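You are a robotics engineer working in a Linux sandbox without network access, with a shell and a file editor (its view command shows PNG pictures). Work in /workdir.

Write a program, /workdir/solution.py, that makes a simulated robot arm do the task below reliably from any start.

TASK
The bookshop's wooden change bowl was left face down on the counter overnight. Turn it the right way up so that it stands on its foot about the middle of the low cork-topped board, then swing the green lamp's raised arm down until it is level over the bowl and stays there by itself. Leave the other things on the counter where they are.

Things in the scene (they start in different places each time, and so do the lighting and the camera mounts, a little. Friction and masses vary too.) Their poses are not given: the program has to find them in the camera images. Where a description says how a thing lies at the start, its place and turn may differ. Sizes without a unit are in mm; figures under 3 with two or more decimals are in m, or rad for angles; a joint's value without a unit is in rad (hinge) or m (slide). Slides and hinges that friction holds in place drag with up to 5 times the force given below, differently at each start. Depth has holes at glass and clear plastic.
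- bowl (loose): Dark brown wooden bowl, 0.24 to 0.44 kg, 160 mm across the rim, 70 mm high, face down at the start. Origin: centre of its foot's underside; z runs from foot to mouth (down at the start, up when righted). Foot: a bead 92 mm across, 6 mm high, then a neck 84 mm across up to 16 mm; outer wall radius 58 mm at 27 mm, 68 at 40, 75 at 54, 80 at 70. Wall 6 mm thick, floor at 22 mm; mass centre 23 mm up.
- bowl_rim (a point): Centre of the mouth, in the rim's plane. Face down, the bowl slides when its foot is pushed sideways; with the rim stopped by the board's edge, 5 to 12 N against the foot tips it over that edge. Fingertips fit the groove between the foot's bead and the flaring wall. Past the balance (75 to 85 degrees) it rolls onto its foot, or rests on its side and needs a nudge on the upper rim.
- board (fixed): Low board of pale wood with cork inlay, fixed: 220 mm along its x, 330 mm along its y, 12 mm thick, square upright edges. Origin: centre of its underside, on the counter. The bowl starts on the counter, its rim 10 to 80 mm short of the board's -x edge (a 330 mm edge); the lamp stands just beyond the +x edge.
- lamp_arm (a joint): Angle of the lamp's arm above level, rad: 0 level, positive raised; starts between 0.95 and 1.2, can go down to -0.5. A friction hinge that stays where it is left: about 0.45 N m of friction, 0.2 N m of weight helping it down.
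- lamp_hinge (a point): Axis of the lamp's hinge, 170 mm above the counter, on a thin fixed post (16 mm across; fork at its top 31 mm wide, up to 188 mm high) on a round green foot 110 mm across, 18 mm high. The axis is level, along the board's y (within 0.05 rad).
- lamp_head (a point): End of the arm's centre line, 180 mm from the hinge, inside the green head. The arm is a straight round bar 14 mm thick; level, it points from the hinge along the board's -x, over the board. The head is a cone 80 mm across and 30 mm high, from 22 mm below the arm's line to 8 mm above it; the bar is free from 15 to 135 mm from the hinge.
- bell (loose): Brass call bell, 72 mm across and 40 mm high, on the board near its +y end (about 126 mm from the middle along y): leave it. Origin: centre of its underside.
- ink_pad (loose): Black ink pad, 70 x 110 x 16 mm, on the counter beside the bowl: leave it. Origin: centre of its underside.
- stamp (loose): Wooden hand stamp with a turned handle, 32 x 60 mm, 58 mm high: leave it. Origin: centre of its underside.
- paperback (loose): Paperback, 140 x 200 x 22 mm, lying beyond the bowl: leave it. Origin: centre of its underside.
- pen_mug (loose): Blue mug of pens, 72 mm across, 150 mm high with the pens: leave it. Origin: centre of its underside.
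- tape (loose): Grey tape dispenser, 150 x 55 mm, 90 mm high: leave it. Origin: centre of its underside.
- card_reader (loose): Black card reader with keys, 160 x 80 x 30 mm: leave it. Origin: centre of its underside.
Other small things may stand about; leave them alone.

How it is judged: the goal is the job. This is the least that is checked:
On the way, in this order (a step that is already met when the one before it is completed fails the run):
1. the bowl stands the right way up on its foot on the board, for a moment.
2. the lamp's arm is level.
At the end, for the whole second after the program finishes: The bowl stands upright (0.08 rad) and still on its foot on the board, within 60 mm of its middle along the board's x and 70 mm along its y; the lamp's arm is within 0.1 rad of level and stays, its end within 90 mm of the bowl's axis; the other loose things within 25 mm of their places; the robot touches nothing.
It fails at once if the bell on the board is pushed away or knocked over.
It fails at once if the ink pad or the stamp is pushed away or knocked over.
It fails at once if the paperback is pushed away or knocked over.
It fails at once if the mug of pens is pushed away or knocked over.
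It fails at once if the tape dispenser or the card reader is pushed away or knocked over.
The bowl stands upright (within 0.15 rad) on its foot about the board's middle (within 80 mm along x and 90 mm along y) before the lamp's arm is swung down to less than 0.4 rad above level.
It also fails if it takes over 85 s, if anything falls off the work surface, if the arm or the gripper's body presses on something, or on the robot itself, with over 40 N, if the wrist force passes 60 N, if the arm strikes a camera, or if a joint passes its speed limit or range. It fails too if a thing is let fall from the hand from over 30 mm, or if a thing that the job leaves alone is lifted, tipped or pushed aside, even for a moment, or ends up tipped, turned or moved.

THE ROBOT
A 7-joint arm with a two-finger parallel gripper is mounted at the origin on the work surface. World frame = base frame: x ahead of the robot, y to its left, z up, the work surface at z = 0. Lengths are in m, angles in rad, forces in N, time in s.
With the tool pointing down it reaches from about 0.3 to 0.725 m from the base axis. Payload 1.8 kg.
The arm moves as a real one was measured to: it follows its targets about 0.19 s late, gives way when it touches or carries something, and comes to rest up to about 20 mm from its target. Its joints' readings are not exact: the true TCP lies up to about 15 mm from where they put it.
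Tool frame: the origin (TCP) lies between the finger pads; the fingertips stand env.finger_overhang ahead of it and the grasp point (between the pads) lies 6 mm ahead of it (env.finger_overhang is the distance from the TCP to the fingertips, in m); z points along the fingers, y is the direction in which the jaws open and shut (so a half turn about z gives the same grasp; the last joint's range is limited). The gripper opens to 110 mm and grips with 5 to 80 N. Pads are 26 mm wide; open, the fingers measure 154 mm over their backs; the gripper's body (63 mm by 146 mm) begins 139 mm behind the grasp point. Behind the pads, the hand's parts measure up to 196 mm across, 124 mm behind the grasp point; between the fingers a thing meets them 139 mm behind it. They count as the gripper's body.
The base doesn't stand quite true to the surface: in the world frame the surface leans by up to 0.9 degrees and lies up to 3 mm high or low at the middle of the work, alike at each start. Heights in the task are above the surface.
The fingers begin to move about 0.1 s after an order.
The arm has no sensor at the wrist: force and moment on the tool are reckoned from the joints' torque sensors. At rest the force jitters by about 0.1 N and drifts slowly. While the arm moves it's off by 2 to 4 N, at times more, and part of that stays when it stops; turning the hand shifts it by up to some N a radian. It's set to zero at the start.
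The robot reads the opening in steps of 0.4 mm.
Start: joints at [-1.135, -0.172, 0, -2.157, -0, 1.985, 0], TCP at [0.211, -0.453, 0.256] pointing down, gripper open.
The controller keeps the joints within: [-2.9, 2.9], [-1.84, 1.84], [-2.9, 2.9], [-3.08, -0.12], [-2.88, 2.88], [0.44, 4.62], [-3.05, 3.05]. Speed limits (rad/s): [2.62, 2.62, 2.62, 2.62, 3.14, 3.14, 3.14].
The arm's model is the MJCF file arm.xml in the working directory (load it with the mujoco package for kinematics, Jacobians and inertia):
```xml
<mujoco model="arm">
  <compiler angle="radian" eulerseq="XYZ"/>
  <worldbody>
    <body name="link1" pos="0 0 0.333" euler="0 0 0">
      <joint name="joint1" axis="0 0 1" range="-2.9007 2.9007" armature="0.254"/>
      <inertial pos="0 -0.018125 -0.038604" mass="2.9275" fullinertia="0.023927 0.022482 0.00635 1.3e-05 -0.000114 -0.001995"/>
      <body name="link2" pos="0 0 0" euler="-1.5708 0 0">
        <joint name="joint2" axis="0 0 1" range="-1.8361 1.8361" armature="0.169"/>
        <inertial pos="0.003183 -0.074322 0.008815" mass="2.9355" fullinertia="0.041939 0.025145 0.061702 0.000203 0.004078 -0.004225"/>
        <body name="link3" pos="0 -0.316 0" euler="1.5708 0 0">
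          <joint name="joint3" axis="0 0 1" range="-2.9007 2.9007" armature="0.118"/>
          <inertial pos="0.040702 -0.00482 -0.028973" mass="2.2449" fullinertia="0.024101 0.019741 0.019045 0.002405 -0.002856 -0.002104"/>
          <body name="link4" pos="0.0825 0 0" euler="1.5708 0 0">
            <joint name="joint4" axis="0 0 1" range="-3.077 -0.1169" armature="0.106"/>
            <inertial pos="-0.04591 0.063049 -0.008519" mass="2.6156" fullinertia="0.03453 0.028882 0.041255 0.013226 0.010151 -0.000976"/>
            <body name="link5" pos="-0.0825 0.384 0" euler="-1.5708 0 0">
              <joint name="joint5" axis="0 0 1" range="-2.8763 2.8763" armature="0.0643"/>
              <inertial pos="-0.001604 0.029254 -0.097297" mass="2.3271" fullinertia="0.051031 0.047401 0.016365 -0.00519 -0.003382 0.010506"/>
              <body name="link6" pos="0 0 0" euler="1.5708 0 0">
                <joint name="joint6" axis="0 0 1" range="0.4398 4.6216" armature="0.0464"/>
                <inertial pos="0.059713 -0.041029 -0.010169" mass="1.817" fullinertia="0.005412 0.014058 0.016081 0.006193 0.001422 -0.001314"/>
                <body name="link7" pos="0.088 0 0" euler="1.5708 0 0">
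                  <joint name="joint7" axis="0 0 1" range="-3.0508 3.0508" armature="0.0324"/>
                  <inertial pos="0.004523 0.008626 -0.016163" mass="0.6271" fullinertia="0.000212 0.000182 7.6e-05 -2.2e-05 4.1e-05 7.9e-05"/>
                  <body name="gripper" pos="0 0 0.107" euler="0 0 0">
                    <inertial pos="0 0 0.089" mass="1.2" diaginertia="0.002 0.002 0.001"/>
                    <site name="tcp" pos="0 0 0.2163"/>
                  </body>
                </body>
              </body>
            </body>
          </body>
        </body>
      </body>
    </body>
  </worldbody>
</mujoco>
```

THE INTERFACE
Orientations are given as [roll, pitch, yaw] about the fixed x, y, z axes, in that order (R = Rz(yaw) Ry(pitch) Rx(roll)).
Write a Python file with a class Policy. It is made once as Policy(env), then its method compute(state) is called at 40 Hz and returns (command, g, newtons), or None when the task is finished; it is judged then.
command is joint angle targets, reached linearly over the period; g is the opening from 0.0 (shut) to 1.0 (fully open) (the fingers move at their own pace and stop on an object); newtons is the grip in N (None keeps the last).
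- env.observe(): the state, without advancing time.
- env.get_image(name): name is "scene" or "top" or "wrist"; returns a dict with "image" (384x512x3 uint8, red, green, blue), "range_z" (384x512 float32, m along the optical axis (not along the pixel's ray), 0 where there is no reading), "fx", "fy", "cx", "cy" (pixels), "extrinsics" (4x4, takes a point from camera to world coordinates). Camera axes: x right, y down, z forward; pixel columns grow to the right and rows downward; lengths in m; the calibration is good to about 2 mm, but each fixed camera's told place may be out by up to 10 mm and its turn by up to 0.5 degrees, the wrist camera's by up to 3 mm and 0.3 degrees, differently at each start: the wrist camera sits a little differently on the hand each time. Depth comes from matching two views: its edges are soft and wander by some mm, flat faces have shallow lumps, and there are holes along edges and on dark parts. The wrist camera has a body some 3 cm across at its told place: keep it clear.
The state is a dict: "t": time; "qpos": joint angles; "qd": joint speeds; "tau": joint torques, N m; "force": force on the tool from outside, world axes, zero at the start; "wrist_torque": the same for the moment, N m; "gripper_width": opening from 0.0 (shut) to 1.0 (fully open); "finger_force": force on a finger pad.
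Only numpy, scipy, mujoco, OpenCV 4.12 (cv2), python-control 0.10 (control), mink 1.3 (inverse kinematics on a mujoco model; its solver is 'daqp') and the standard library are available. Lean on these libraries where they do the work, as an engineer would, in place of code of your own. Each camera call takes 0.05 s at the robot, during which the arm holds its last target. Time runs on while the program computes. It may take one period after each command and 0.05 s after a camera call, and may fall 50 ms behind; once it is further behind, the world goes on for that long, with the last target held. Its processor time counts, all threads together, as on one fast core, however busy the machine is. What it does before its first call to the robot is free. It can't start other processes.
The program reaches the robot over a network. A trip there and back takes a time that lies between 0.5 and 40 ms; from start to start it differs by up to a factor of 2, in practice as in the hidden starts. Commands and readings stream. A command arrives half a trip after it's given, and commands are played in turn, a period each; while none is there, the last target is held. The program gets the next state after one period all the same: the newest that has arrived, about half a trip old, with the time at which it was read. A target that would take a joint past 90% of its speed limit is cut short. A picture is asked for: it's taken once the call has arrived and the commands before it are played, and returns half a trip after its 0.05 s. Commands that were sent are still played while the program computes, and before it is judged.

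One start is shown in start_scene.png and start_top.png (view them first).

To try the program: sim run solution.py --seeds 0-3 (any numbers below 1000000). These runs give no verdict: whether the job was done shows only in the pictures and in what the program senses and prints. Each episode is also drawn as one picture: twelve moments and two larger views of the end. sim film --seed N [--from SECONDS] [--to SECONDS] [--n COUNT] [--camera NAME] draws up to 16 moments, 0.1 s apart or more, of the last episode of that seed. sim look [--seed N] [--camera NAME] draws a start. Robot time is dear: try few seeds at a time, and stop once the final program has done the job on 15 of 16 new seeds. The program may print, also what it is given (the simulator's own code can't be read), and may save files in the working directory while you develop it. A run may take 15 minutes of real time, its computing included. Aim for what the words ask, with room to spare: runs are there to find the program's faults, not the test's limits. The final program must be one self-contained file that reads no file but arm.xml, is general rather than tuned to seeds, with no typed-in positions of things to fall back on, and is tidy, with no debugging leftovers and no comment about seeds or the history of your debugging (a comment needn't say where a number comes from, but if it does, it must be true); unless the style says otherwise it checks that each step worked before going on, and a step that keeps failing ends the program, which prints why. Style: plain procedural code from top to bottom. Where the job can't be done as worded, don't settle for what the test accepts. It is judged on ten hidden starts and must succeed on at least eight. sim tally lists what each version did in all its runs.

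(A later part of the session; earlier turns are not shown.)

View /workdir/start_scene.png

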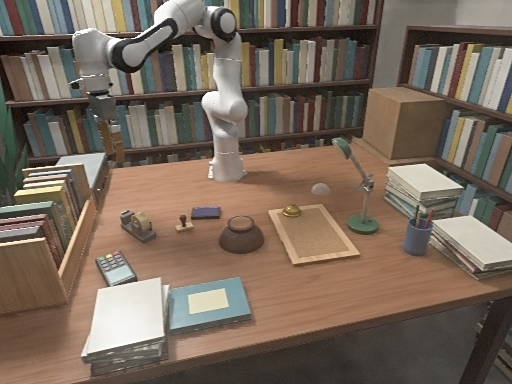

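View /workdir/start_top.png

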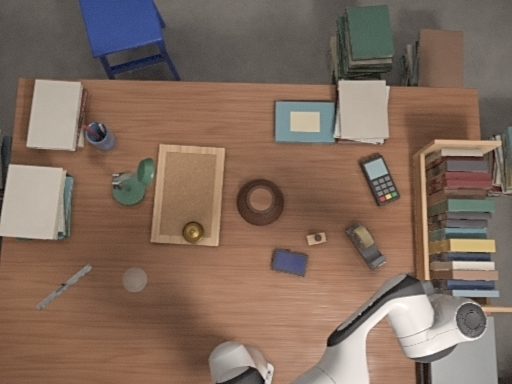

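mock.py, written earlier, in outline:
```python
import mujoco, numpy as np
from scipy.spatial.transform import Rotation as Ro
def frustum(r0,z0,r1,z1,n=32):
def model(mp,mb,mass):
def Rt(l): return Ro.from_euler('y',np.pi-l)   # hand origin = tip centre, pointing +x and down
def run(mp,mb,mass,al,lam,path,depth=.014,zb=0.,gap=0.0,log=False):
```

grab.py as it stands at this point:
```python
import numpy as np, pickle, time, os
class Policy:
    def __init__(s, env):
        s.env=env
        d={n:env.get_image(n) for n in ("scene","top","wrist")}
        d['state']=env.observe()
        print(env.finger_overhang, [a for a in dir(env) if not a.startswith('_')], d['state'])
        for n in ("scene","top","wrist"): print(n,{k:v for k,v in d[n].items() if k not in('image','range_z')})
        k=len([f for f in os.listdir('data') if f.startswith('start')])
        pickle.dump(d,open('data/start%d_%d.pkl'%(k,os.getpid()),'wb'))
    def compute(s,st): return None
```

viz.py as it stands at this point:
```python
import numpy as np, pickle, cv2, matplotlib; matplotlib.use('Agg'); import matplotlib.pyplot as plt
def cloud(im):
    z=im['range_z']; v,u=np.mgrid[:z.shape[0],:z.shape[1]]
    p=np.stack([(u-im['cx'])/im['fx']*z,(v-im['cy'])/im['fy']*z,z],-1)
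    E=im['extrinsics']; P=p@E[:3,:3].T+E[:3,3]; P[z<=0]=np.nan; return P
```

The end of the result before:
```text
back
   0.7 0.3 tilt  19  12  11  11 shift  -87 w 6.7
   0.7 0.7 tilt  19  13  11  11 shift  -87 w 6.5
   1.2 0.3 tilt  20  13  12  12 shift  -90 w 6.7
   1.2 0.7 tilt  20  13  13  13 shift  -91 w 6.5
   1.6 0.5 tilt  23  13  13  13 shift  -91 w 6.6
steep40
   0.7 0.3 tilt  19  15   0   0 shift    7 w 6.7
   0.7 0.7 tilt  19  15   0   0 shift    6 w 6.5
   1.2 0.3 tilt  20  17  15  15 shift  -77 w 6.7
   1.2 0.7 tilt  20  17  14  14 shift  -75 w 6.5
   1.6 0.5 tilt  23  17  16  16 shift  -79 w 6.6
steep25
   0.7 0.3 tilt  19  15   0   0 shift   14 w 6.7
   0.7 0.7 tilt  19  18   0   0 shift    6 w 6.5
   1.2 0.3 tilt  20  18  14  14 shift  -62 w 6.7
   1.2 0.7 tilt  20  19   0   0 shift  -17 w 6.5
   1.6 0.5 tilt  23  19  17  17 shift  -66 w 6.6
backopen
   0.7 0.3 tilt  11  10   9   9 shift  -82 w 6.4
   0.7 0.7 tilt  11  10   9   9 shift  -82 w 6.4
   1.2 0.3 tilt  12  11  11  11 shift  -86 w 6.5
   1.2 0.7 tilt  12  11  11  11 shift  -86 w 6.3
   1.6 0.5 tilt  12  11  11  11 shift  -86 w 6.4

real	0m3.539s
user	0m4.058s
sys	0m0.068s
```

```bash
cd /workdir; cat > mock2.py <<'E'
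from mock import *
def arcpath(al,lam,xb,zb,th0,depth=.014,e=(0,0)):
    th=np.radians(180-al-lam); l=np.radians(lam)
    tipx=-.046*np.cos(th)+depth*np.sin(l)
    def wp(t,T,dx=0,dz=0):
        t=np.radians(t); u=-(.046+xb)*np.cos(t)+zb*np.sin(t); h=(.046+xb)*np.sin(t)+zb*np.cos(t)
        return (u-.013*np.cos(l)-tipx+dx+e[0],h-.026*np.sin(l)+dz+e[1],lam,T,30)
    return [(0,None,lam,.15,30),wp(th0,1.0),wp(30,.5),wp(15,.5),wp(0,.5),wp(0,.3,-.012,-.008),wp(0,.7,-.06,0)]
for al,lam in((65,65),(60,65),(70,65)):
 for xb,zb,th0 in((.04,.04,42),(.048,.05,42),(.048,.05,35)):
  print(al,lam,xb,zb,th0)
  for mp,mb,e in((.7,.3,(0,0)),(1.2,.3,(0,0)),(1.2,.7,(0,0)),(1.6,.4,(0,0)),(1.2,.4,(.008,.006)),(1.2,.4,(-.008,-.006)),(1.2,.4,(.008,-.006)),(1.2,.4,(-.008,.006))):
    print('  ',mp,mb,e,run(mp,mb,.35,al,lam,arcpath(al,lam,xb,zb,th0,e=e)))
E
python mock2.py
```

```text
65 65 0.04 0.04 42
   0.7 0.3 (0, 0) tilt  26  27  26  26  25  16  21 shift -116 w 6.7
   1.2 0.3 (0, 0) tilt  25  21  21  21  21  17  21 shift -118 w 6.7
   1.2 0.7 (0, 0) tilt  26  21  21  21  21  17  21 shift -118 w 6.5
   1.6 0.4 (0, 0) tilt  25  21  21  21  21  17  21 shift -118 w 6.8
   1.2 0.4 (0.008, 0.006) tilt  25  21  21  21  21  21  21 shift -110 w 6.7
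   1.2 0.4 (-0.008, -0.006) tilt  25  21  21  21  20  10  19 shift -125 w 6.7
   1.2 0.4 (0.008, -0.006) tilt  25  21  21  21  20  10  19 shift -109 w 6.7
   1.2 0.4 (-0.008, 0.006) tilt  25  21  21  21  21  21  21 shift -126 w 6.7
65 65 0.048 0.05 42
   0.7 0.3 (0, 0) tilt  26  28  27  26  25  24  22 shift -125 w 6.7
   1.2 0.3 (0, 0) tilt  25  21  21  21  21  21  21 shift -126 w 6.7
   1.2 0.7 (0, 0) tilt  26  21  21  21  21  21  21 shift -126 w 6.5
   1.6 0.4 (0, 0) tilt  25  21  21  21  21  21  21 shift -126 w 6.8
   1.2 0.4 (0.008, 0.006) tilt  25  21  21  21  21  21  21 shift -118 w 6.7
   1.2 0.4 (-0.008, -0.006) tilt  25  21  21  21  21  21  21 shift -134 w 6.7
   1.2 0.4 (0.008, -0.006) tilt  25  21  21  21  21  21  21 shift -118 w 6.7
   1.2 0.4 (-0.008, 0.006) tilt  25  21  21  21  21  21  21 shift -134 w 6.7
65 65 0.048 0.05 35
   0.7 0.3 (0, 0) tilt  26  27  26  25  24  23  21 shift -124 w 6.7
   1.2 0.3 (0, 0) tilt  25  21  21  21  21  21  21 shift -126 w 6.7
   1.2 0.7 (0, 0) tilt  26  21  21  21  21  21  21 shift -126 w 6.5
   1.6 0.4 (0, 0) tilt  25  21  21  21  21  21  21 shift -126 w 6.8
   1.2 0.4 (0.008, 0.006) tilt  25  21  21  21  21  21  21 shift -118 w 6.7
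   1.2 0.4 (-0.008, -0.006) tilt  25  21  21  21  21  21  21 shift -134 w 6.7
   1.2 0.4 (0.008, -0.006) tilt  25  21  21  21  21  21  21 shift -118 w 6.7
   1.2 0.4 (-0.008, 0.006) tilt  25  21  21  21  21  21  21 shift -134 w 6.7
60 65 0.04 0.04 42
   0.7 0.3 (0, 0) tilt  40  28  27  26  25  15  21 shift -113 w 6.9
   1.2 0.3 (0, 0) tilt  40  21  21  21  21  16  21 shift -116 w 6.6
   1.2 0.7 (0, 0) tilt  40  21  21  21  21  16  21 shift -116 w 6.1
   1.6 0.4 (0, 0) tilt  40  21  21  21  21  16  21 shift -117 w 6.2
   1.2 0.4 (0.008, 0.006) tilt  40  21  21  21  21  21  21 shift -109 w 6.5
   1.2 0.4 (-0.008, -0.006) tilt  40  21  21  21  19  10  18 shift -123 w 6.4
   1.2 0.4 (0.008, -0.006) tilt  40  21  21  21  19  10  18 shift -107 w 6.4
   1.2 0.4 (-0.008, 0.006) tilt  40  21  21  21  21  21  21 shift -125 w 6.5
60 65 0.048 0.05 42
   0.7 0.3 (0, 0) tilt  40  28  27  26  25  24  22 shift -122 w 6.8
   1.2 0.3 (0, 0) tilt  40  21  21  21  21  21  21 shift -125 w 6.6
   1.2 0.7 (0, 0) tilt  40  21  21  21  21  21  21 shift -125 w 6.2
   1.6 0.4 (0, 0) tilt  40  21  21  21  21  21  21 shift -125 w 6.3
   1.2 0.4 (0.008, 0.006) tilt  40  21  21  21  21  21  21 shift -117 w 6.5
   1.2 0.4 (-0.008, -0.006) tilt  40  21  21  21  21  21  21 shift -133 w 6.5
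   1.2 0.4 (0.008, -0.006) tilt  40  21  21  21  21  21  21 shift -117 w 6.5
   1.2 0.4 (-0.008, 0.006) tilt  40  21  21  21  21  21  21 shift -133 w 6.6
60 65 0.048 0.05 35
   0.7 0.3 (0, 0) tilt  40  27  27  25  25  24  22 shift -122 w 6.9
   1.2 0.3 (0, 0) tilt  40  21  21  21  21  21  21 shift -125 w 6.6
   1.2 0.7 (0, 0) tilt  40  21  21  21  21  21  21 shift -125 w 6.2
   1.6 0.4 (0, 0) tilt  40  21  21  21  21  21  21 shift -125 w 6.2
   1.2 0.4 (0.008, 0.006) tilt  40  21  21  21  21  21  21 shift -117 w 6.6
   1.2 0.4 (-0.008, -0.006) tilt  40  21  21  21  21  21  21 shift -133 w 6.4
   1.2 0.4 (0.008, -0.006) tilt  40  21  21  21  21  21  21 shift -117 w 6.5
   1.2 0.4 (-0.008, 0.006) tilt  40  21  21  21  21  21  21 shift -133 w 6.5
70 65 0.04 0.04 42
   0.7 0.3 (0, 0) tilt  16  26  25  24  23  17  21 shift -118 w 6.2
   1.2 0.3 (0, 0) tilt  16  21  21  21  21  18  21 shift -120 w 6.1
   1.2 0.7 (0, 0) tilt  17  21  21  21  21  18  21 shift -120 w 6.1
   1.6 0.4 (0, 0) tilt  17  21  21  21  21  18  21 shift -120 w 6.2
   1.2 0.4 (0.008, 0.006) tilt  16  21  21  21  21  21  21 shift -112 w 6.1
   1.2 0.4 (-0.008, -0.006) tilt  16  21  21  21  21  11  20 shift -127 w 6.1
   1.2 0.4 (0.008, -0.006) tilt  16  21  21  21  21  11  20 shift -111 w 6.1
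   1.2 0.4 (-0.008, 0.006) tilt  16  21  21  21  21  21  21 shift -128 w 6.1
70 65 0.048 0.05 42
   0.7 0.3 (0, 0) tilt  16  25  24  23  22  22  21 shift -126 w 6.2
   1.2 0.3 (0, 0) tilt  16  21  21  21  21  21  21 shift -128 w 6.1
   1.2 0.7 (0, 0) tilt  17  21  21  21  21  21  21 shift -128 w 6.1
   1.6 0.4 (0, 0) tilt  17  21  21  21  21  21  21 shift -128 w 6.2
   1.2 0.4 (0.008, 0.006) tilt  16  21  21  21  21  21  21 shift -120 w 6.1
   1.2 0.4 (-0.008, -0.006) tilt  16  21  21  21  21  21  21 shift -136 w 6.1
   1.2 0.4 (0.008, -0.006) tilt  16  21  21  21  21  21  21 shift -120 w 6.1
   1.2 0.4 (-0.008, 0.006) tilt  16  21  21  21  21  21  21 shift -136 w 6.1
70 65 0.048 0.05 35
   0.7 0.3 (0, 0) tilt  16  26  25  24  23  23  21 shift -126 w 6.2
   1.2 0.3 (0, 0) tilt  16  21  21  21  21  21  21 shift -128 w 6.1
   1.2 0.7 (0, 0) tilt  17  21  21  21  21  21  21 shift -128 w 6.1
   1.6 0.4 (0, 0) tilt  17  21  21  21  21  21  21 shift -128 w 6.2
   1.2 0.4 (0.008, 0.006) tilt  16  21  21  21  21  21  21 shift -120 w 6.1
   1.2 0.4 (-0.008, -0.006) tilt  16  21  21  21  21  21  21 shift -136 w 6.1
   1.2 0.4 (0.008, -0.006) tilt  16  21  21  21  21  21  21 shift -120 w 6.1
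   1.2 0.4 (-0.008, 0.006) tilt  16  21  21  21  21  21  21 shift -136 w 6.1
```

```bash
cd /workdir; cat > mock3.py <<'E'
from mock import *
from multiprocessing import Pool
def mat(xb,zb,t):
    t=np.radians(t); return np.array([-(.046+xb)*np.cos(t)+zb*np.sin(t),(.046+xb)*np.sin(t)+zb*np.cos(t)])
def run3(a):
    (al,lam,path),seed=a
    r=np.random.default_rng(seed); mp=r.uniform(.7,1.5); mb=r.uniform(.3,.9); mass=r.uniform(.24,.44)
    m=model(mp,mb,mass); d=mujoco.MjData(m); e=r.uniform(-1,1,2)*.004; ey=r.uniform(-1,1)*.003; vel=r.uniform(.03,.1)
    al,lam=np.radians([al,lam]); th=np.pi-al-lam; zb=.001; depth=.014
    corner=lambda l:.013*np.array([np.cos(l),np.sin(l)])
    def pose(th,depth,zb):
        f=np.array([-.046*np.cos(th),0,.046*np.sin(th)]); return f,f+Ro.from_euler('y',th).apply([0,0,zb])+Rt(lam).apply([0,0,depth])
    _,tip0=pose(th,depth,zb); th+=r.uniform(-.06,.06); th=min(th,np.radians(61))
    foot,tip=pose(th,depth+r.uniform(-.004,.004),zb+r.uniform(-.003,.003)); off=(tip-tip0)[[0,2]]
    def seth(tip,l): d.mocap_pos[0]=tip; d.mocap_quat[0]=Rt(l).as_quat(scalar_first=True)
    seth(tip,lam); d.qpos[:3]=tip; d.qpos[3:7]=d.mocap_quat[0]; d.qpos[7:9]=.046; d.qpos[9:12]=foot; d.qpos[12:16]=Ro.from_euler('y',th).as_quat(scalar_first=True)
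    d.ctrl[:]=-40; mujoco.mj_step(m,d,300)
    cur=np.r_[tip[[0,2]]+corner(lam),lam,0]; wmax=0; out=[]; g=.046
    for p,l,T,gap in path:
        nx=cur if p is None else np.r_[p+off+e,np.radians(l),ey]
        for k in range(int(T*200)):
            s=(k+1)/int(T*200); c=cur+(nx-cur)*s; t=c[:2]-corner(c[2])
            g+=np.clip(gap/2-g,-vel/200,vel/200); d.ctrl[:]=np.clip(20000*(g-d.qpos[7:9]),-40,40)
            seth([t[0],c[3],t[1]],c[2]); mujoco.mj_step(m,d,5); wmax=max(wmax,np.linalg.norm(d.qvel[-3:]))
        cur=nx; out.append(np.degrees(np.arccos(min(1,d.xmat[-1][8]))))
    return np.r_[out,(d.qpos[9]+.046)*1e3,d.qpos[10]*1e3,wmax]
def test(name,cfg,n=24):
    R=np.array(P.map(run3,[(cfg,s) for s in range(n)])); ok=R[:,-4]<2
    np.set_printoptions(precision=0,suppress=True,linewidth=150)
    print(name,'ok',ok.sum(),'/',n,'\n   min',R.min(0),'\n   med',np.median(R,0),'\n   max',R.max(0))
if __name__=='__main__':
  P=Pool(4)
  for al,lam,l1 in((62,62,62),(62,62,40),(65,58,30),(70,53,53),(70,53,30)):
   for tt in(52,60):
    for gap in(.098,.11):
     z0=.021 if gap<.1 else .025
     path=[(mat(-.004,z0,tt),lam,.4,gap),(mat(.018,z0+.003,tt),(lam+l1)/2,.6,gap),(mat(.045,.044,tt-5),l1,.8,gap)]+[(mat(.046,.045,t),l1,.4,gap) for t in(35,20,5)]+[(mat(.06,.040,0),l1,.4,gap),(mat(.13,.05,0),l1,.8,gap)]
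     test((al,lam,l1,tt,gap),(al,lam,path))
E
time python mock3.py
```

```text
(62, 62, 62, 52, 0.098) ok 1 / 24 
   min [  22.   27.   28.   29.   29.   12.    0.    0. -149.   -2.    1.] 
   med [  32.   32.   32.   32.   32.   32.   32.   32. -145.    0.    3.] 
   max [53. 62. 55. 48. 47. 47. 44. 32. -7.  2.  5.]
(62, 62, 62, 52, 0.11) ok 0 / 24 
   min [  20.   24.   24.   24.   24.   24.   20.   24. -149.   -2.    3.] 
   med [  29.   26.   24.   24.   24.   24.   24.   24. -146.    0.    5.] 
   max [  41.   31.   29.   28.   28.   27.   25.   25. -139.    3.    7.]
(62, 62, 62, 60, 0.098) ok 1 / 24 
   min [  22.   26.   28.   29.   22.    7.    0.    0. -149.   -3.    1.] 
   med [  33.   31.   32.   32.   32.   32.   32.   32. -145.    0.    3.] 
   max [57. 61. 56. 51. 51. 51. 46. 32.  2.  3.  5.]
(62, 62, 62, 60, 0.11) ok 0 / 24 
   min [  18.   24.   24.   24.   24.   24.   19.   24. -149.   -2.    3.] 
   med [  27.   26.   24.   24.   24.   24.   24.   24. -146.    0.    5.] 
   max [  53.   30.   28.   27.   26.   26.   25.   25. -137.    2.    6.]
(62, 62, 40, 52, 0.098) ok 11 / 24 
   min [  22.   38.   53.   43.   28.   10.    0.    0. -152.   -3.    2.] 
   med [  32.   42.   54.   54.   54.   54.   39.   13. -101.    0.    4.] 
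   max [53. 61. 72. 64. 54. 56. 50. 59. -7.  3. 10.]
(62, 62, 40, 52, 0.11) ok 2 / 24 
   min [  20.   35.   46.   40.   24.    6.    0.    0. -154.   -2.    3.] 
   med [  29.   36.   46.   46.   46.   46.   37.   46. -148.    0.    4.] 
   max [ 41.  40.  46.  47.  47.  47.  42.  48. -10.   5.   7.]
(62, 62, 40, 60, 0.098) ok 13 / 24 
   min [  22.   37.   53.   36.   20.    5.    0.    0. -151.   -4.    2.] 
   med [ 33.  42.  54.  54.  41.  24.  10.   0. -36.   0.   4.] 
   max [57. 64. 70. 60. 54. 54. 47. 61.  4.  4.  9.]
(62, 62, 40, 60, 0.11) ok 6 / 24 
   min [  18.   35.   46.   31.   15.    0.    0.    0. -154.   -2.    3.] 
   med [  27.   37.   46.   46.   46.   46.   35.   45. -147.    0.    5.] 
   max [53. 40. 47. 61. 59. 47. 42. 48.  4.  4.  6.]
(65, 58, 30, 52, 0.098) ok 19 / 24 
   min [  25.   46.   54.   42.   26.    9.    0.    0. -112.   -3.    2.] 
   med [ 37.  49.  63.  56.  40.  21.   8.   0. -28.   0.   6.] 
   max [53. 61. 69. 74. 64. 64. 55. 20. -5.  4. 10.]
(65, 58, 30, 52, 0.11) ok 12 / 24 
   min [  26.   42.   48.   36.   19.    4.    0.    0. -151.   -5.    3.] 
   med [ 32.  42.  56.  56.  49.  40.  25.  22. -89.  -1.   4.] 
   max [40. 46. 62. 61. 57. 57. 51. 51. -3.  3.  7.]
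(65, 58, 30, 60, 0.098) ok 23 / 24 
   min [  26.   46.   55.   35.   19.    3.    0.    0. -101.   -3.    3.] 
   med [ 37.  49.  63.  49.  31.  15.   3.   0. -14.   1.   7.] 
   max [57. 65. 69. 64. 64. 65. 46. 13.  4.  8. 10.]
(65, 58, 30, 60, 0.11) ok 16 / 24 
   min [  23.   41.   49.   28.   12.    0.    0.    0. -151.   -4.    3.] 
   med [ 31.  42.  56.  50.  31.  13.   1.   0. -18.  -0.   5.] 
   max [52. 46. 61. 61. 56. 56. 47. 51.  9.  5.  7.]
(70, 53, 53, 52, 0.098) ok 0 / 24 
   min [  34.   38.   40.   40.   40.   40.   29.   38. -154.   -2.    1.] 
   med [  41.   41.   41.   41.   41.   41.   41.   41. -149.    0.    3.] 
   max [  44.   41.   41.   41.   41.   41.   41.   41. -144.    2.    4.]
(70, 53, 53, 52, 0.11) ok 0 / 24 
   min [  30.   33.   33.   33.   33.   33.   19.   28. -155.   -2.    2.] 
   med [  39.   33.   33.   33.   33.   33.   32.   33. -149.    0.    4.] 
   max [  43.   38.   36.   36.   37.   37.   33.   38. -141.    2.    5.]
(70, 53, 53, 60, 0.098) ok 0 / 24 
   min [  33.   36.   40.   40.   40.   40.   28.   38. -154.   -2.    1.] 
   med [  41.   41.   41.   41.   41.   41.   41.   41. -150.    0.    3.] 
   max [  45.   41.   41.   41.   41.   41.   41.   41. -143.    2.    4.]
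(70, 53, 53, 60, 0.11) ok 0 / 24 
   min [  31.   33.   33.   33.   33.   33.   24.   33. -155.   -2.    2.] 
   med [  40.   34.   33.   33.   33.   33.   33.   33. -149.    0.    4.] 
   max [  48.   39.   38.   37.   36.   36.   33.   38. -140.    2.    5.]
(70, 53, 30, 52, 0.098) ok 16 / 24 
   min [  34.   51.   54.   41.   25.    9.    0.    0. -127.   -3.    2.] 
   med [ 41.  52.  64.  57.  42.  23.  10.   0. -29.   0.   6.] 
   max [44. 53. 69. 64. 64. 65. 59. 31. -7.  3. 10.]
(70, 53, 30, 52, 0.11) ok 11 / 24 
   min [  30.   44.   47.   34.   18.    3.    0.    0. -157.   -3.    2.] 
   med [  39.   44.   56.   56.   56.   56.   38.   40. -138.    1.    4.] 
   max [43. 46. 60. 60. 56. 60. 53. 57. -1.  4.  6.]
(70, 53, 30, 60, 0.098) ok 22 / 24 
   min [  33.   51.   56.   35.   19.    4.    0.    0. -104.   -8.    4.] 
   med [ 41.  52.  64.  52.  33.  16.   4.   0. -15.   0.   7.] 
   max [45. 53. 70. 74. 64. 64. 49. 15.  2.  7. 10.]
(70, 53, 30, 60, 0.11) ok 16 / 24 
   min [  31.   44.   47.   27.   11.    0.    0.    0. -151.   -4.    2.] 
   med [ 40.  45.  56.  50.  32.  14.   2.   0. -20.   0.   4.] 
   max [48. 47. 60. 56. 56. 56. 50. 51. 11.  4.  8.]

real	0m18.688s
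user	1m8.365s
sys	0m0.422s
```

```bash
cd /workdir; cat > mock4.py <<'E'
from mock3 import *
import mock3
if __name__=='__main__':
  mock3.P=Pool(4)
  for al,lam in((62,58),):
   th=180-al-lam
   for l1 in(25,15,5):
    for hold in(.0915,.098):
     for gap in(.098,.104):
      def piv(l):
        l=np.radians(l); return mat(0,.001,th)+.014*np.array([np.sin(l),-np.cos(l)])+.013*np.array([np.cos(l),np.sin(l)])
      path=[(piv((lam+l1)/2),(lam+l1)/2,.7,hold),(piv(l1),l1,.7,hold),(piv(l1),l1,.4,gap),(mat(.055,.048,58),l1,1.2,gap)]+[(mat(.055,.048,t),l1,.4,gap) for t in(40,20,5)]+[(mat(.07,.042,0),l1,.4,gap),(mat(.13,.05,0),l1,.8,gap)]
      test((al,lam,l1,hold,gap),(al,lam,path),48)
E
time python mock4.py
```

```text
(62, 58, 25, 0.0915, 0.098) ok 48 / 48 
   min [51. 49. 45. 52. 34. 13.  0.  0.  0. -4. -3.  1.] 
   med [61. 61. 53. 56. 38. 18.  2.  0.  0.  2.  0.  2.] 
   max [64. 63. 56. 59. 43. 23.  7.  0.  0. 11.  3.  3.]
(62, 58, 25, 0.0915, 0.104) ok 48 / 48 
   min [ 51.  49.  43.  50.  32.  11.   0.   0.   0. -17.  -3.   2.] 
   med [61. 61. 51. 55. 37. 17.  1.  0.  0.  2.  0.  2.] 
   max [64. 63. 54. 65. 48. 27. 10.  2.  1. 11.  3.  7.]
(62, 58, 25, 0.098, 0.098) ok 48 / 48 
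   min [34. 34. 34. 42. 23.  1.  0.  0.  0. -1. -4.  1.] 
   med [47. 50. 50. 55. 37. 17.  2.  0.  0.  5.  0.  2.] 
   max [58. 57. 57. 59. 42. 22.  6.  1.  0. 24.  3.  5.]
(62, 58, 25, 0.098, 0.104) ok 48 / 48 
   min [34. 34. 31. 40. 21.  3.  0.  0.  0. -9. -3.  1.] 
   med [47. 50. 49. 54. 36. 16.  1.  0.  0.  5.  0.  2.] 
   max [58. 57. 55. 71. 45. 24. 20.  1.  0. 27.  3.  9.]
(62, 58, 15, 0.0915, 0.098) ok 48 / 48 
   min [51. 49. 48. 51. 33. 12.  0.  0.  0. -3. -3.  1.] 
   med [61. 61. 57. 56. 38. 18.  3.  0.  0.  3.  0.  1.] 
   max [63. 62. 59. 58. 41. 21.  6.  0.  0. 12.  3.  2.]
(62, 58, 15, 0.0915, 0.104) ok 48 / 48 
   min [51. 49. 47. 50. 32. 11.  0.  0.  0. -3. -3.  1.] 
   med [61. 61. 55. 55. 37. 17.  2.  0.  0.  2.  0.  1.] 
   max [63. 62. 58. 57. 40. 20.  5.  0.  0. 11.  3.  2.]
(62, 58, 15, 0.098, 0.098) ok 48 / 48 
   min [35. 33. 33. 38. 18.  6.  0.  0.  0.  1. -4.  1.] 
   med [48. 54. 54. 55. 37. 17.  3.  0.  0.  6.  0.  2.] 
   max [57. 60. 60. 59. 42. 22. 21.  2.  1. 34.  8. 10.]
(62, 58, 15, 0.098, 0.104) ok 48 / 48 
   min [35. 33. 31. 34.  2.  2.  0.  0.  0.  0. -3.  1.] 
   med [48. 54. 53. 54. 36. 16.  2.  0.  0.  5.  0.  2.] 
   max [57. 60. 58. 57. 40. 20. 17.  2.  1. 33.  3. 10.]
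(62, 58, 5, 0.0915, 0.098) ok 48 / 48 
   min [50. 54. 52. 51. 32. 12.  0.  0.  0.  0. -4.  1.] 
   med [61. 61. 60. 55. 38. 18.  4.  0.  0.  6.  0.  1.] 
   max [63. 63. 62. 58. 40. 21.  8.  0.  0. 14.  3.  2.]
(62, 58, 5, 0.0915, 0.104) ok 48 / 48 
   min [50. 54. 51. 50. 31. 11.  0.  0.  0.  1. -3.  1.] 
   med [61. 61. 58. 54. 37. 17.  2.  0.  0.  5. -0.  1.] 
   max [63. 63. 61. 56. 39. 19.  7.  0.  0. 14.  4.  2.]
(62, 58, 5, 0.098, 0.098) ok 48 / 48 
   min [36. 32. 31. 28.  0.  0.  0.  0.  0.  2. -4.  1.] 
   med [49. 58. 59. 55. 37. 17.  3.  0.  0.  8.  0.  2.] 
   max [56. 62. 62. 57. 40. 20.  8.  1.  0. 51.  5.  9.]
(62, 58, 5, 0.098, 0.104) ok 48 / 48 
   min [36. 32. 29. 25.  1.  1.  0.  0.  0.  2. -3.  1.] 
   med [49. 58. 57. 53. 36. 16.  2.  0.  0.  7.  0.  2.] 
   max [56. 62. 61. 57. 38. 19.  7.  1.  1. 55.  4. 10.]

real	0m32.478s
user	2m5.224s
sys	0m0.402s
```

```bash
cd /workdir; rm data/*; sed -i 's/print(.*$/pass/' grab.py; sim run grab.py --seeds 1-6 | grep -c ran; ls data; python - <<'E'
from viz import *
import glob
fs=sorted(glob.glob('data/start*'))
f,a=plt.subplots(3,4,figsize=(22,15)); a=a.ravel()
for i,fn in enumerate(fs):
    d=pickle.load(open(fn,'rb')); P=cloud(d['top']); ok=np.isfinite(P[...,0]); p=P[ok]; c=d['top']['image'][ok]
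    a[2*i].scatter(p[:,1],p[:,0],c=c/255,s=5,marker='s'); a[2*i+1].scatter(p[:,1],p[:,0],c=p[:,2],s=5,marker='s',vmin=-.02,vmax=.35,cmap='turbo')
for x in a: x.set_xlim(.7,-.6);x.set_ylim(0,1);x.set_aspect(1);x.grid()
plt.tight_layout(); plt.savefig('pics/m.png',dpi=85)
E
```

View /workdir/pics/m.png

```text
6
start0_3730.pkl
start1_3731.pkl
start2_3732.pkl
start3_3734.pkl
start4_4261.pkl
start5_4259.pkl
```

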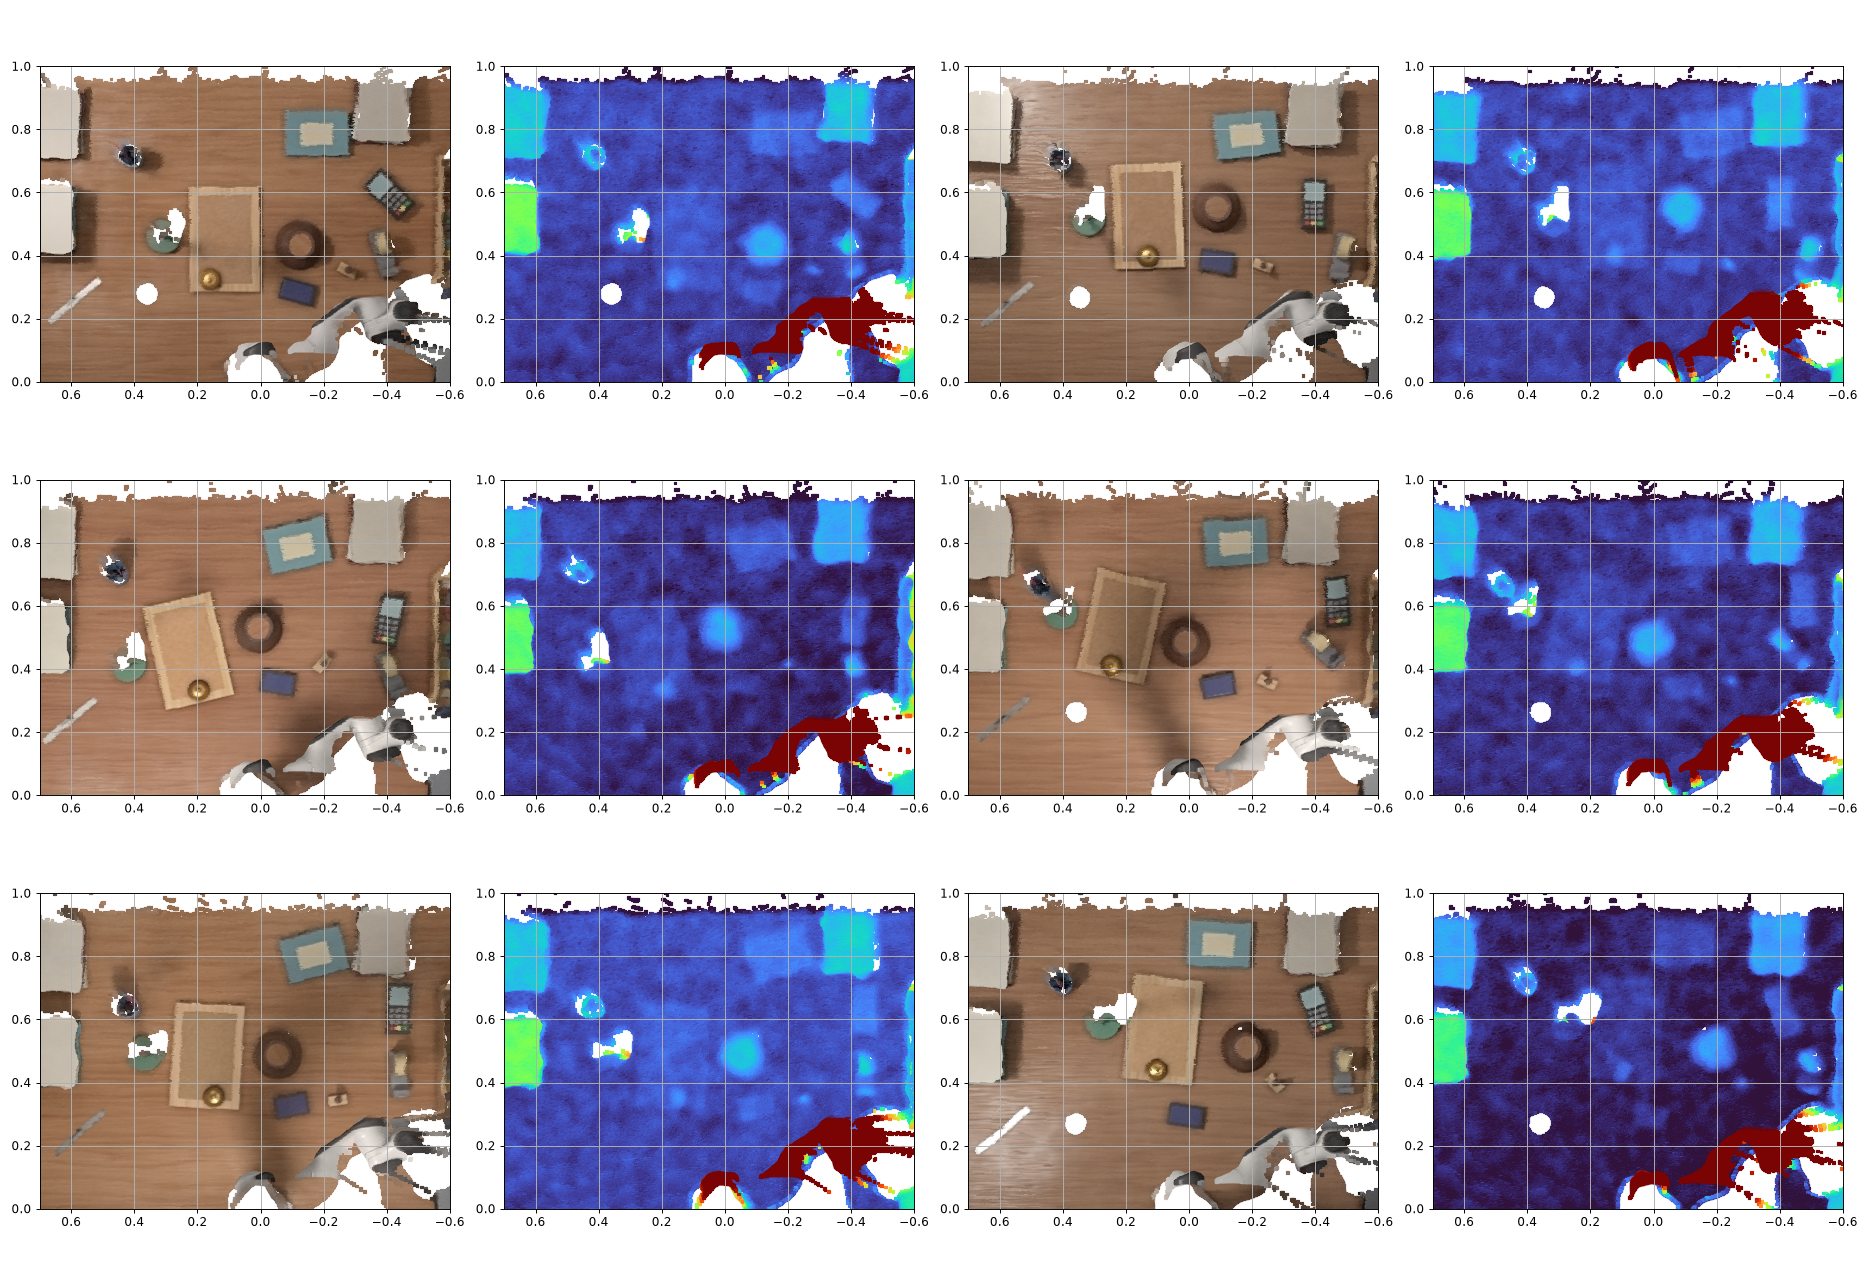

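```bash
cd /workdir; cat > base.py <<'E'
from collections import deque
from types import SimpleNamespace

import cv2
import mink
import mujoco
import numpy as np
from scipy.interpolate import CubicSpline
from scipy.optimize import least_squares
from scipy.spatial.transform import Rotation, Slerp

DT = 0.025
UP = np.array([0.0, 0.0, 1.0])
LAG_TICKS = 8
BOWL_R=np.array([0,.046,.046,.042,.042,.058,.068,.075,.08]); BOWL_Z=np.array([0,0,.006,.006,.016,.027,.04,.054,.07])
MODEL = mujoco.MjModel.from_xml_path("arm.xml")
DATA = mujoco.MjData(MODEL)
class Failed(Exception): pass
def unit(v): return v/np.linalg.norm(v)
def level(yaw): return np.array([np.cos(yaw),np.sin(yaw),0.])

def tool_pose(q):
    DATA.qpos[:] = q
    mujoco.mj_kinematics(MODEL, DATA)
    return DATA.site_xpos[0].copy(), DATA.site_xmat[0].reshape(3, 3).copy()

def leaning(heading, lean, camera_ahead):
    z = np.sin(lean) * heading - np.cos(lean) * UP
    x = (np.cos(lean) * heading + np.sin(lean) * UP) * (1 if camera_ahead else -1)
    return np.column_stack([x, np.cross(z, x), z])

def solve_path(q, poses):
    config = mink.Configuration(MODEL, q)
    reach = mink.FrameTask("tcp", "site", position_cost=1.0, orientation_cost=0.3)
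    posture = mink.PostureTask(MODEL, cost=[0,0,.02,0,0,0,0])
    posture.set_target(np.zeros(7))
    limits = [mink.ConfigurationLimit(MODEL, min_distance_from_limits=0.06)]
    path=[q]
    for p, R in poses:
        reach.set_target(mink.SE3.from_rotation_and_translation(mink.SO3.from_matrix(R), p))
        for k in range(12):
            v=mink.solve_ik(config, [reach, posture], 1.0, "daqp", damping=1e-4, limits=limits)
            config.integrate_inplace(v, 1.0)
            if np.abs(v).max()<2e-3: break
        e=reach.compute_error(config)
        if np.linalg.norm(e[:3])>.004 or np.linalg.norm(e[3:])>.03: raise Failed("out of reach %s"%e)
        path.append(config.q.copy())
    return np.array(path)

def between(a, b):
    turn = Rotation.from_matrix(b[1] @ a[1].T).as_rotvec()
    n = int(max(np.linalg.norm(b[0] - a[0]) / 0.04, np.linalg.norm(turn) / 0.15)) + 2
    return [(a[0] + s * (b[0] - a[0]), Rotation.from_rotvec(s * turn).as_matrix() @ a[1]) for s in np.linspace(0, 1, n + 1)[1:]]

def tick(arm, q, learn=True):
    arm.q = q
    arm.sent.append(q)
    if learn:
        arm.bias = np.clip(arm.bias + arm.gain*DT*(arm.sent[0] - arm.state["qpos"]), -0.06, 0.06)
    yield q + arm.bias, arm.opening, arm.grip

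def hold(arm, seconds, learn=True):
    for _ in range(round(seconds / DT)):
        yield from tick(arm, arm.q, learn)

def follow(arm, poses, seconds, learn=True):
    path = solve_path(arm.q, poses)
    spline = CubicSpline(np.linspace(0, 1, len(path)), path)
    steepest = np.abs(np.diff(path, axis=0)).max() * len(poses)
    n = int(max(seconds, 1.57 * steepest / 1.6) / DT) + 1
    for s in np.linspace(0, 1, n + 1)[1:]:
        yield from tick(arm, spline(0.5 - 0.5 * np.cos(np.pi * s)), learn)

def move(arm, p, R, seconds, learn=True):
    yield from follow(arm, between(tool_pose(arm.q), (p, R)), seconds, learn)

def cloud(shot):
    z = shot["range_z"]
    v, u = np.nonzero(z > 0)
    d = z[v, u]
    local = np.column_stack([(u - shot["cx"]) / shot["fx"] * d, (v - shot["cy"]) / shot["fy"] * d, d])
    T = shot["extrinsics"]
    return local @ T[:3, :3].T + T[:3, 3], shot["image"][v, u].astype(float)

def fit_plane(points, start, bands):
    A = np.column_stack([points[:, :2], np.ones(len(points))])
    plane = np.array(start,float)
    for band in bands:
        near = np.abs(points[:, 2] - A @ plane) < band
        plane = np.linalg.lstsq(A[near], points[near, 2], rcond=None)[0]
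    return plane
def above(points, plane): return points[...,2]-points[...,:2]@plane[:2]-plane[2]

def plan_view(xy, values, corner, size, cell):
    ij = ((xy - corner) / cell).astype(int)
    inside = ((ij >= 0) & (ij < size)).all(axis=1)
    index = ij[inside] @ [size, 1]
    total, count = [cv2.GaussianBlur(np.bincount(index, w, size * size).reshape(size, size).astype(np.float32), (3, 3), 0) for w in (values[inside].astype(float), None)]
    return total / np.maximum(count, 1e-6)

def is_green(c): return (c[:,1]>1.2*c[:,0])&(c[:,1]>1.08*c[:,2])
def is_brown(c): return (c[:,0]>1.15*c[:,1])&(c[:,0]>1.15*c[:,2])

def survey(shot):
    P, C = cloud(shot)
    keep=(np.linalg.norm(P[:,:2],axis=1)<.85)&(P[:,0]>.2)&(np.abs(P[:,2])<.12)
    P,C=P[keep],C[keep]
    h = above(P, fit_plane(P[::7], [0,0,0], [.03,.015,.01]))
    cell=.005; corner=np.array([0,-.85]); size=340
    H=plan_view(P[:,:2], h*is_brown(C), corner,size,cell)
    r=np.hypot(*np.mgrid[-20:21,-20:21])*cell
    T=np.interp(r,[.046,.058,.068,.075,.08],[.07,.043,.03,.016,0]).astype(np.float32)
    S=cv2.matchTemplate(H,T,cv2.TM_SQDIFF)/np.sum(T*T)
    ij=np.array(np.unravel_index(S.argmin(),S.shape)); bowl=corner+(ij+20.5)*cell
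    d=np.linalg.norm(P[:,:2]-bowl,axis=1)
    G=plan_view(P[:,:2], is_green(C)&(h<.04)&(d>.28)&(d<.6), corner,size,cell)
    disc=(r<.055).astype(np.float32)
    F=cv2.filter2D(G,-1,disc/disc.sum())
    lamp=corner+(np.array(np.unravel_index(F.argmax(),F.shape))+.5)*cell
    return bowl,lamp,S.min(),F.max()
E
cat > t1.py <<'E'
from base import *
import pickle,glob,time
np.set_printoptions(precision=3,suppress=True,linewidth=150)
for f in sorted(glob.glob('data/start*')):
    d=pickle.load(open(f,'rb')); t=time.time(); b,l,s,g=survey(d['top']); print(b,l,s,g,time.time()-t)
    q=d['state']['qpos']; ax=np.r_[unit(l-b),0]; mid=np.r_[l,0]-.175*ax
    def go(q,p,R):
        t=time.time(); P=solve_path(q,between(tool_pose(q),(p,R))); print('   ',P[-1],np.abs(np.diff(P,axis=0)).max().round(2),len(P),round(time.time()-t,3)); return P[-1]
    q=go(q,mid-.1*ax+.43*UP,leaning(ax,.2,True))
    h=level(np.arctan2(b[1],b[0])+np.radians(65)); R=leaning(h,np.radians(62),True)
    q=go(q,np.r_[b,.07]-.08*R[:,2]+.03*UP,R); q=go(q,np.r_[b,.07],R);q=go(q,np.r_[b,.2],R)
    q=go(q,np.r_[b,.2],leaning(unit(h+ax),1.05,True)@Rotation.from_euler('z',np.pi/2).as_matrix())
    q=go(q,mid+.12*UP,leaning(ax,np.radians(58),False)); q=go(q,mid+.05*UP,leaning(ax,np.radians(58),False));q=go(q,mid+.05*UP,leaning(ax,np.radians(15),False))
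    q=go(q,np.r_[l,.25+.12]-.04*ax,leaning(ax,-.3,False));q=go(q,np.r_[l,.25]-.04*ax,leaning(ax,-.3,False));q=go(q,np.r_[l,.17]-.095*ax,leaning(ax,.84,False))
E
python t1.py
```

```text
[ 0.427 -0.132] [0.403 0.287] 0.045555755 0.024081364 0.06614184379577637
    [-0.124 -0.39   0.    -1.932  0.197  1.507 -1.744] 0.11 21 0.007
    [-1.086  0.095 -0.    -2.493  1.025  1.814 -2.608] 0.14 11 0.005
    [-0.893  0.245  0.    -2.518  1.238  1.967 -2.735] 0.06 5 0.002
    [-0.92  -0.109 -0.    -2.564  1.118  1.835 -2.44 ] 0.08 6 0.002
    [-0.865  0.138 -0.    -2.218  0.849  1.615 -0.913] 0.15 12 0.003
    [-0.315  0.137  0.001 -2.438  0.966  1.856  0.548] 0.14 12 0.003
    [-0.299  0.32   0.    -2.404  1.021  1.943  0.42 ] 0.06 4 0.002
    [ 0.152 -0.055  0.    -2.644  0.487  2.559  1.25 ] 0.19 8 0.003
    [ 0.712 -0.105  0.001 -1.788 -0.237  1.5    2.229] 0.19 11 0.004
    [ 0.701 -0.085 -0.    -2.07  -0.245  1.795  2.29 ] 0.08 5 0.002
    [-0.035 -0.148 -0.001 -2.551  0.976  2.033  0.846] 0.2 10 0.004
[ 0.547 -0.092] [0.468 0.307] 0.046044298 0.19522814 0.028504371643066406
    [-0.051 -0.051  0.001 -1.58   0.195  1.482 -1.805] 0.1 22 0.006
    [-0.797  0.28  -0.001 -2.234  1.126  1.855 -2.498] 0.15 11 0.004
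    [-0.638  0.42   0.001 -2.23   1.297  1.982 -2.601] 0.05 5 0.002
    [-0.653  0.129 -0.    -2.276  1.196  1.895 -2.355] 0.06 6 0.002
    [-0.638  0.384 -0.001 -1.875  0.906  1.604 -0.794] 0.16 12 0.003
    [-0.212  0.397  0.    -2.048  0.915  1.762  0.643] 0.13 12 0.004
    [-0.202  0.542  0.    -2.02   0.943  1.837  0.55 ] 0.05 4 0.001
    [ 0.156  0.189 -0.001 -2.308  0.414  2.443  1.203] 0.15 8 0.003
    [ 0.671  0.075  0.001 -1.583 -0.266  1.519  2.05 ] 0.14 11 0.004
    [ 0.661  0.085 -0.    -1.872 -0.276  1.811  2.12 ] 0.09 5 0.002
    [ 0.007  0.14  -0.001 -2.194  0.9    1.938  0.863] 0.17 10 0.005
[0.527 0.008] [0.388 0.408] 0.03901339 0.29586595 0.028064727783203125
    [ 0.17  -0.141  0.001 -1.686  0.198  1.513 -1.728] 0.1 23 0.008
    [-0.65   0.231 -0.001 -2.306  1.106  1.847 -2.528] 0.15 11 0.004
    [-0.483  0.373  0.001 -2.309  1.288  1.979 -2.637] 0.05 5 0.002
    [-0.5    0.068 -0.    -2.355  1.182  1.884 -2.38 ] 0.07 6 0.002
    [-0.479  0.304 -0.001 -1.992  0.906  1.626 -0.824] 0.15 12 0.003
    [ 0.003  0.316  0.001 -2.177  0.977  1.829  0.632] 0.14 12 0.004
    [ 0.014  0.472  0.    -2.145  1.017  1.901  0.526] 0.05 4 0.001
    [ 0.393  0.144 -0.    -2.379  0.44   2.49   1.27 ] 0.17 8 0.003
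    [ 0.897  0.1    0.001 -1.545 -0.254  1.485  2.13 ] 0.16 11 0.004
    [ 0.887  0.107 -0.    -1.84  -0.261  1.78   2.196] 0.09 5 0.002
    [ 0.241  0.074 -0.    -2.287  0.958  2.008  0.884] 0.18 10 0.004
[0.482 0.008] [0.573 0.402] 0.03202309 0.34873402 0.027307987213134766
    [ 0.145 -0.162  0.001 -1.733  0.187  1.643 -1.208] 0.1 20 0.007
    [-0.713  0.153 -0.    -2.415  1.065  1.83  -2.574] 0.18 11 0.004
    [-0.532  0.3    0.001 -2.429  1.264  1.973 -2.694] 0.05 5 0.002
    [-0.553 -0.031 -0.    -2.476  1.151  1.86  -2.416] 0.07 6 0.002
    [-0.541  0.016 -0.    -2.393  1.062  1.817 -0.832] 0.13 13 0.003
    [ 0.028  0.21   0.001 -2.352  1.434  2.164  0.694] 0.13 13 0.004
    [ 0.031  0.387  0.    -2.303  1.523  2.178  0.541] 0.06 4 0.001
    [ 0.345  0.255 -0.001 -2.251  0.442  2.606  1.768] 0.24 8 0.003
Traceback (most recent call last):
  File "/workdir/t1.py", line 14, in <module>
    q=go(q,np.r_[l,.25+.12]-.04*ax,leaning(ax,-.3,False));q=go(q,np.r_[l,.25]-.04*ax,leaning(ax,-.3,False));q=go(q,np.r_[l,.17]-.095*ax,leaning(ax,.84,False))
  File "/workdir/t1.py", line 8, in go
    t=time.time(); P=solve_path(q,between(tool_pose(q),(p,R))); print('   ',P[-1],np.abs(np.diff(P,axis=0)).max().round(2),len(P),round(time.time()-t,3)); return P[-1]
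                     ~~~~~~~~~~^^^^^^^^^^^^^^^^^^^^^^^^^^^^^^^
  File "/workdir/base.py", line 46, in solve_path
    if np.linalg.norm(e[:3])>.004 or np.linalg.norm(e[3:])>.03: raise Failed("out of reach %s"%e)
                                                                ^^^^^^^^^^^^^^^^^^^^^^^^^^^^^^^^^
base.Failed: out of reach [-0.019 -0.031 -0.03  -0.003  0.009  0.004]
```

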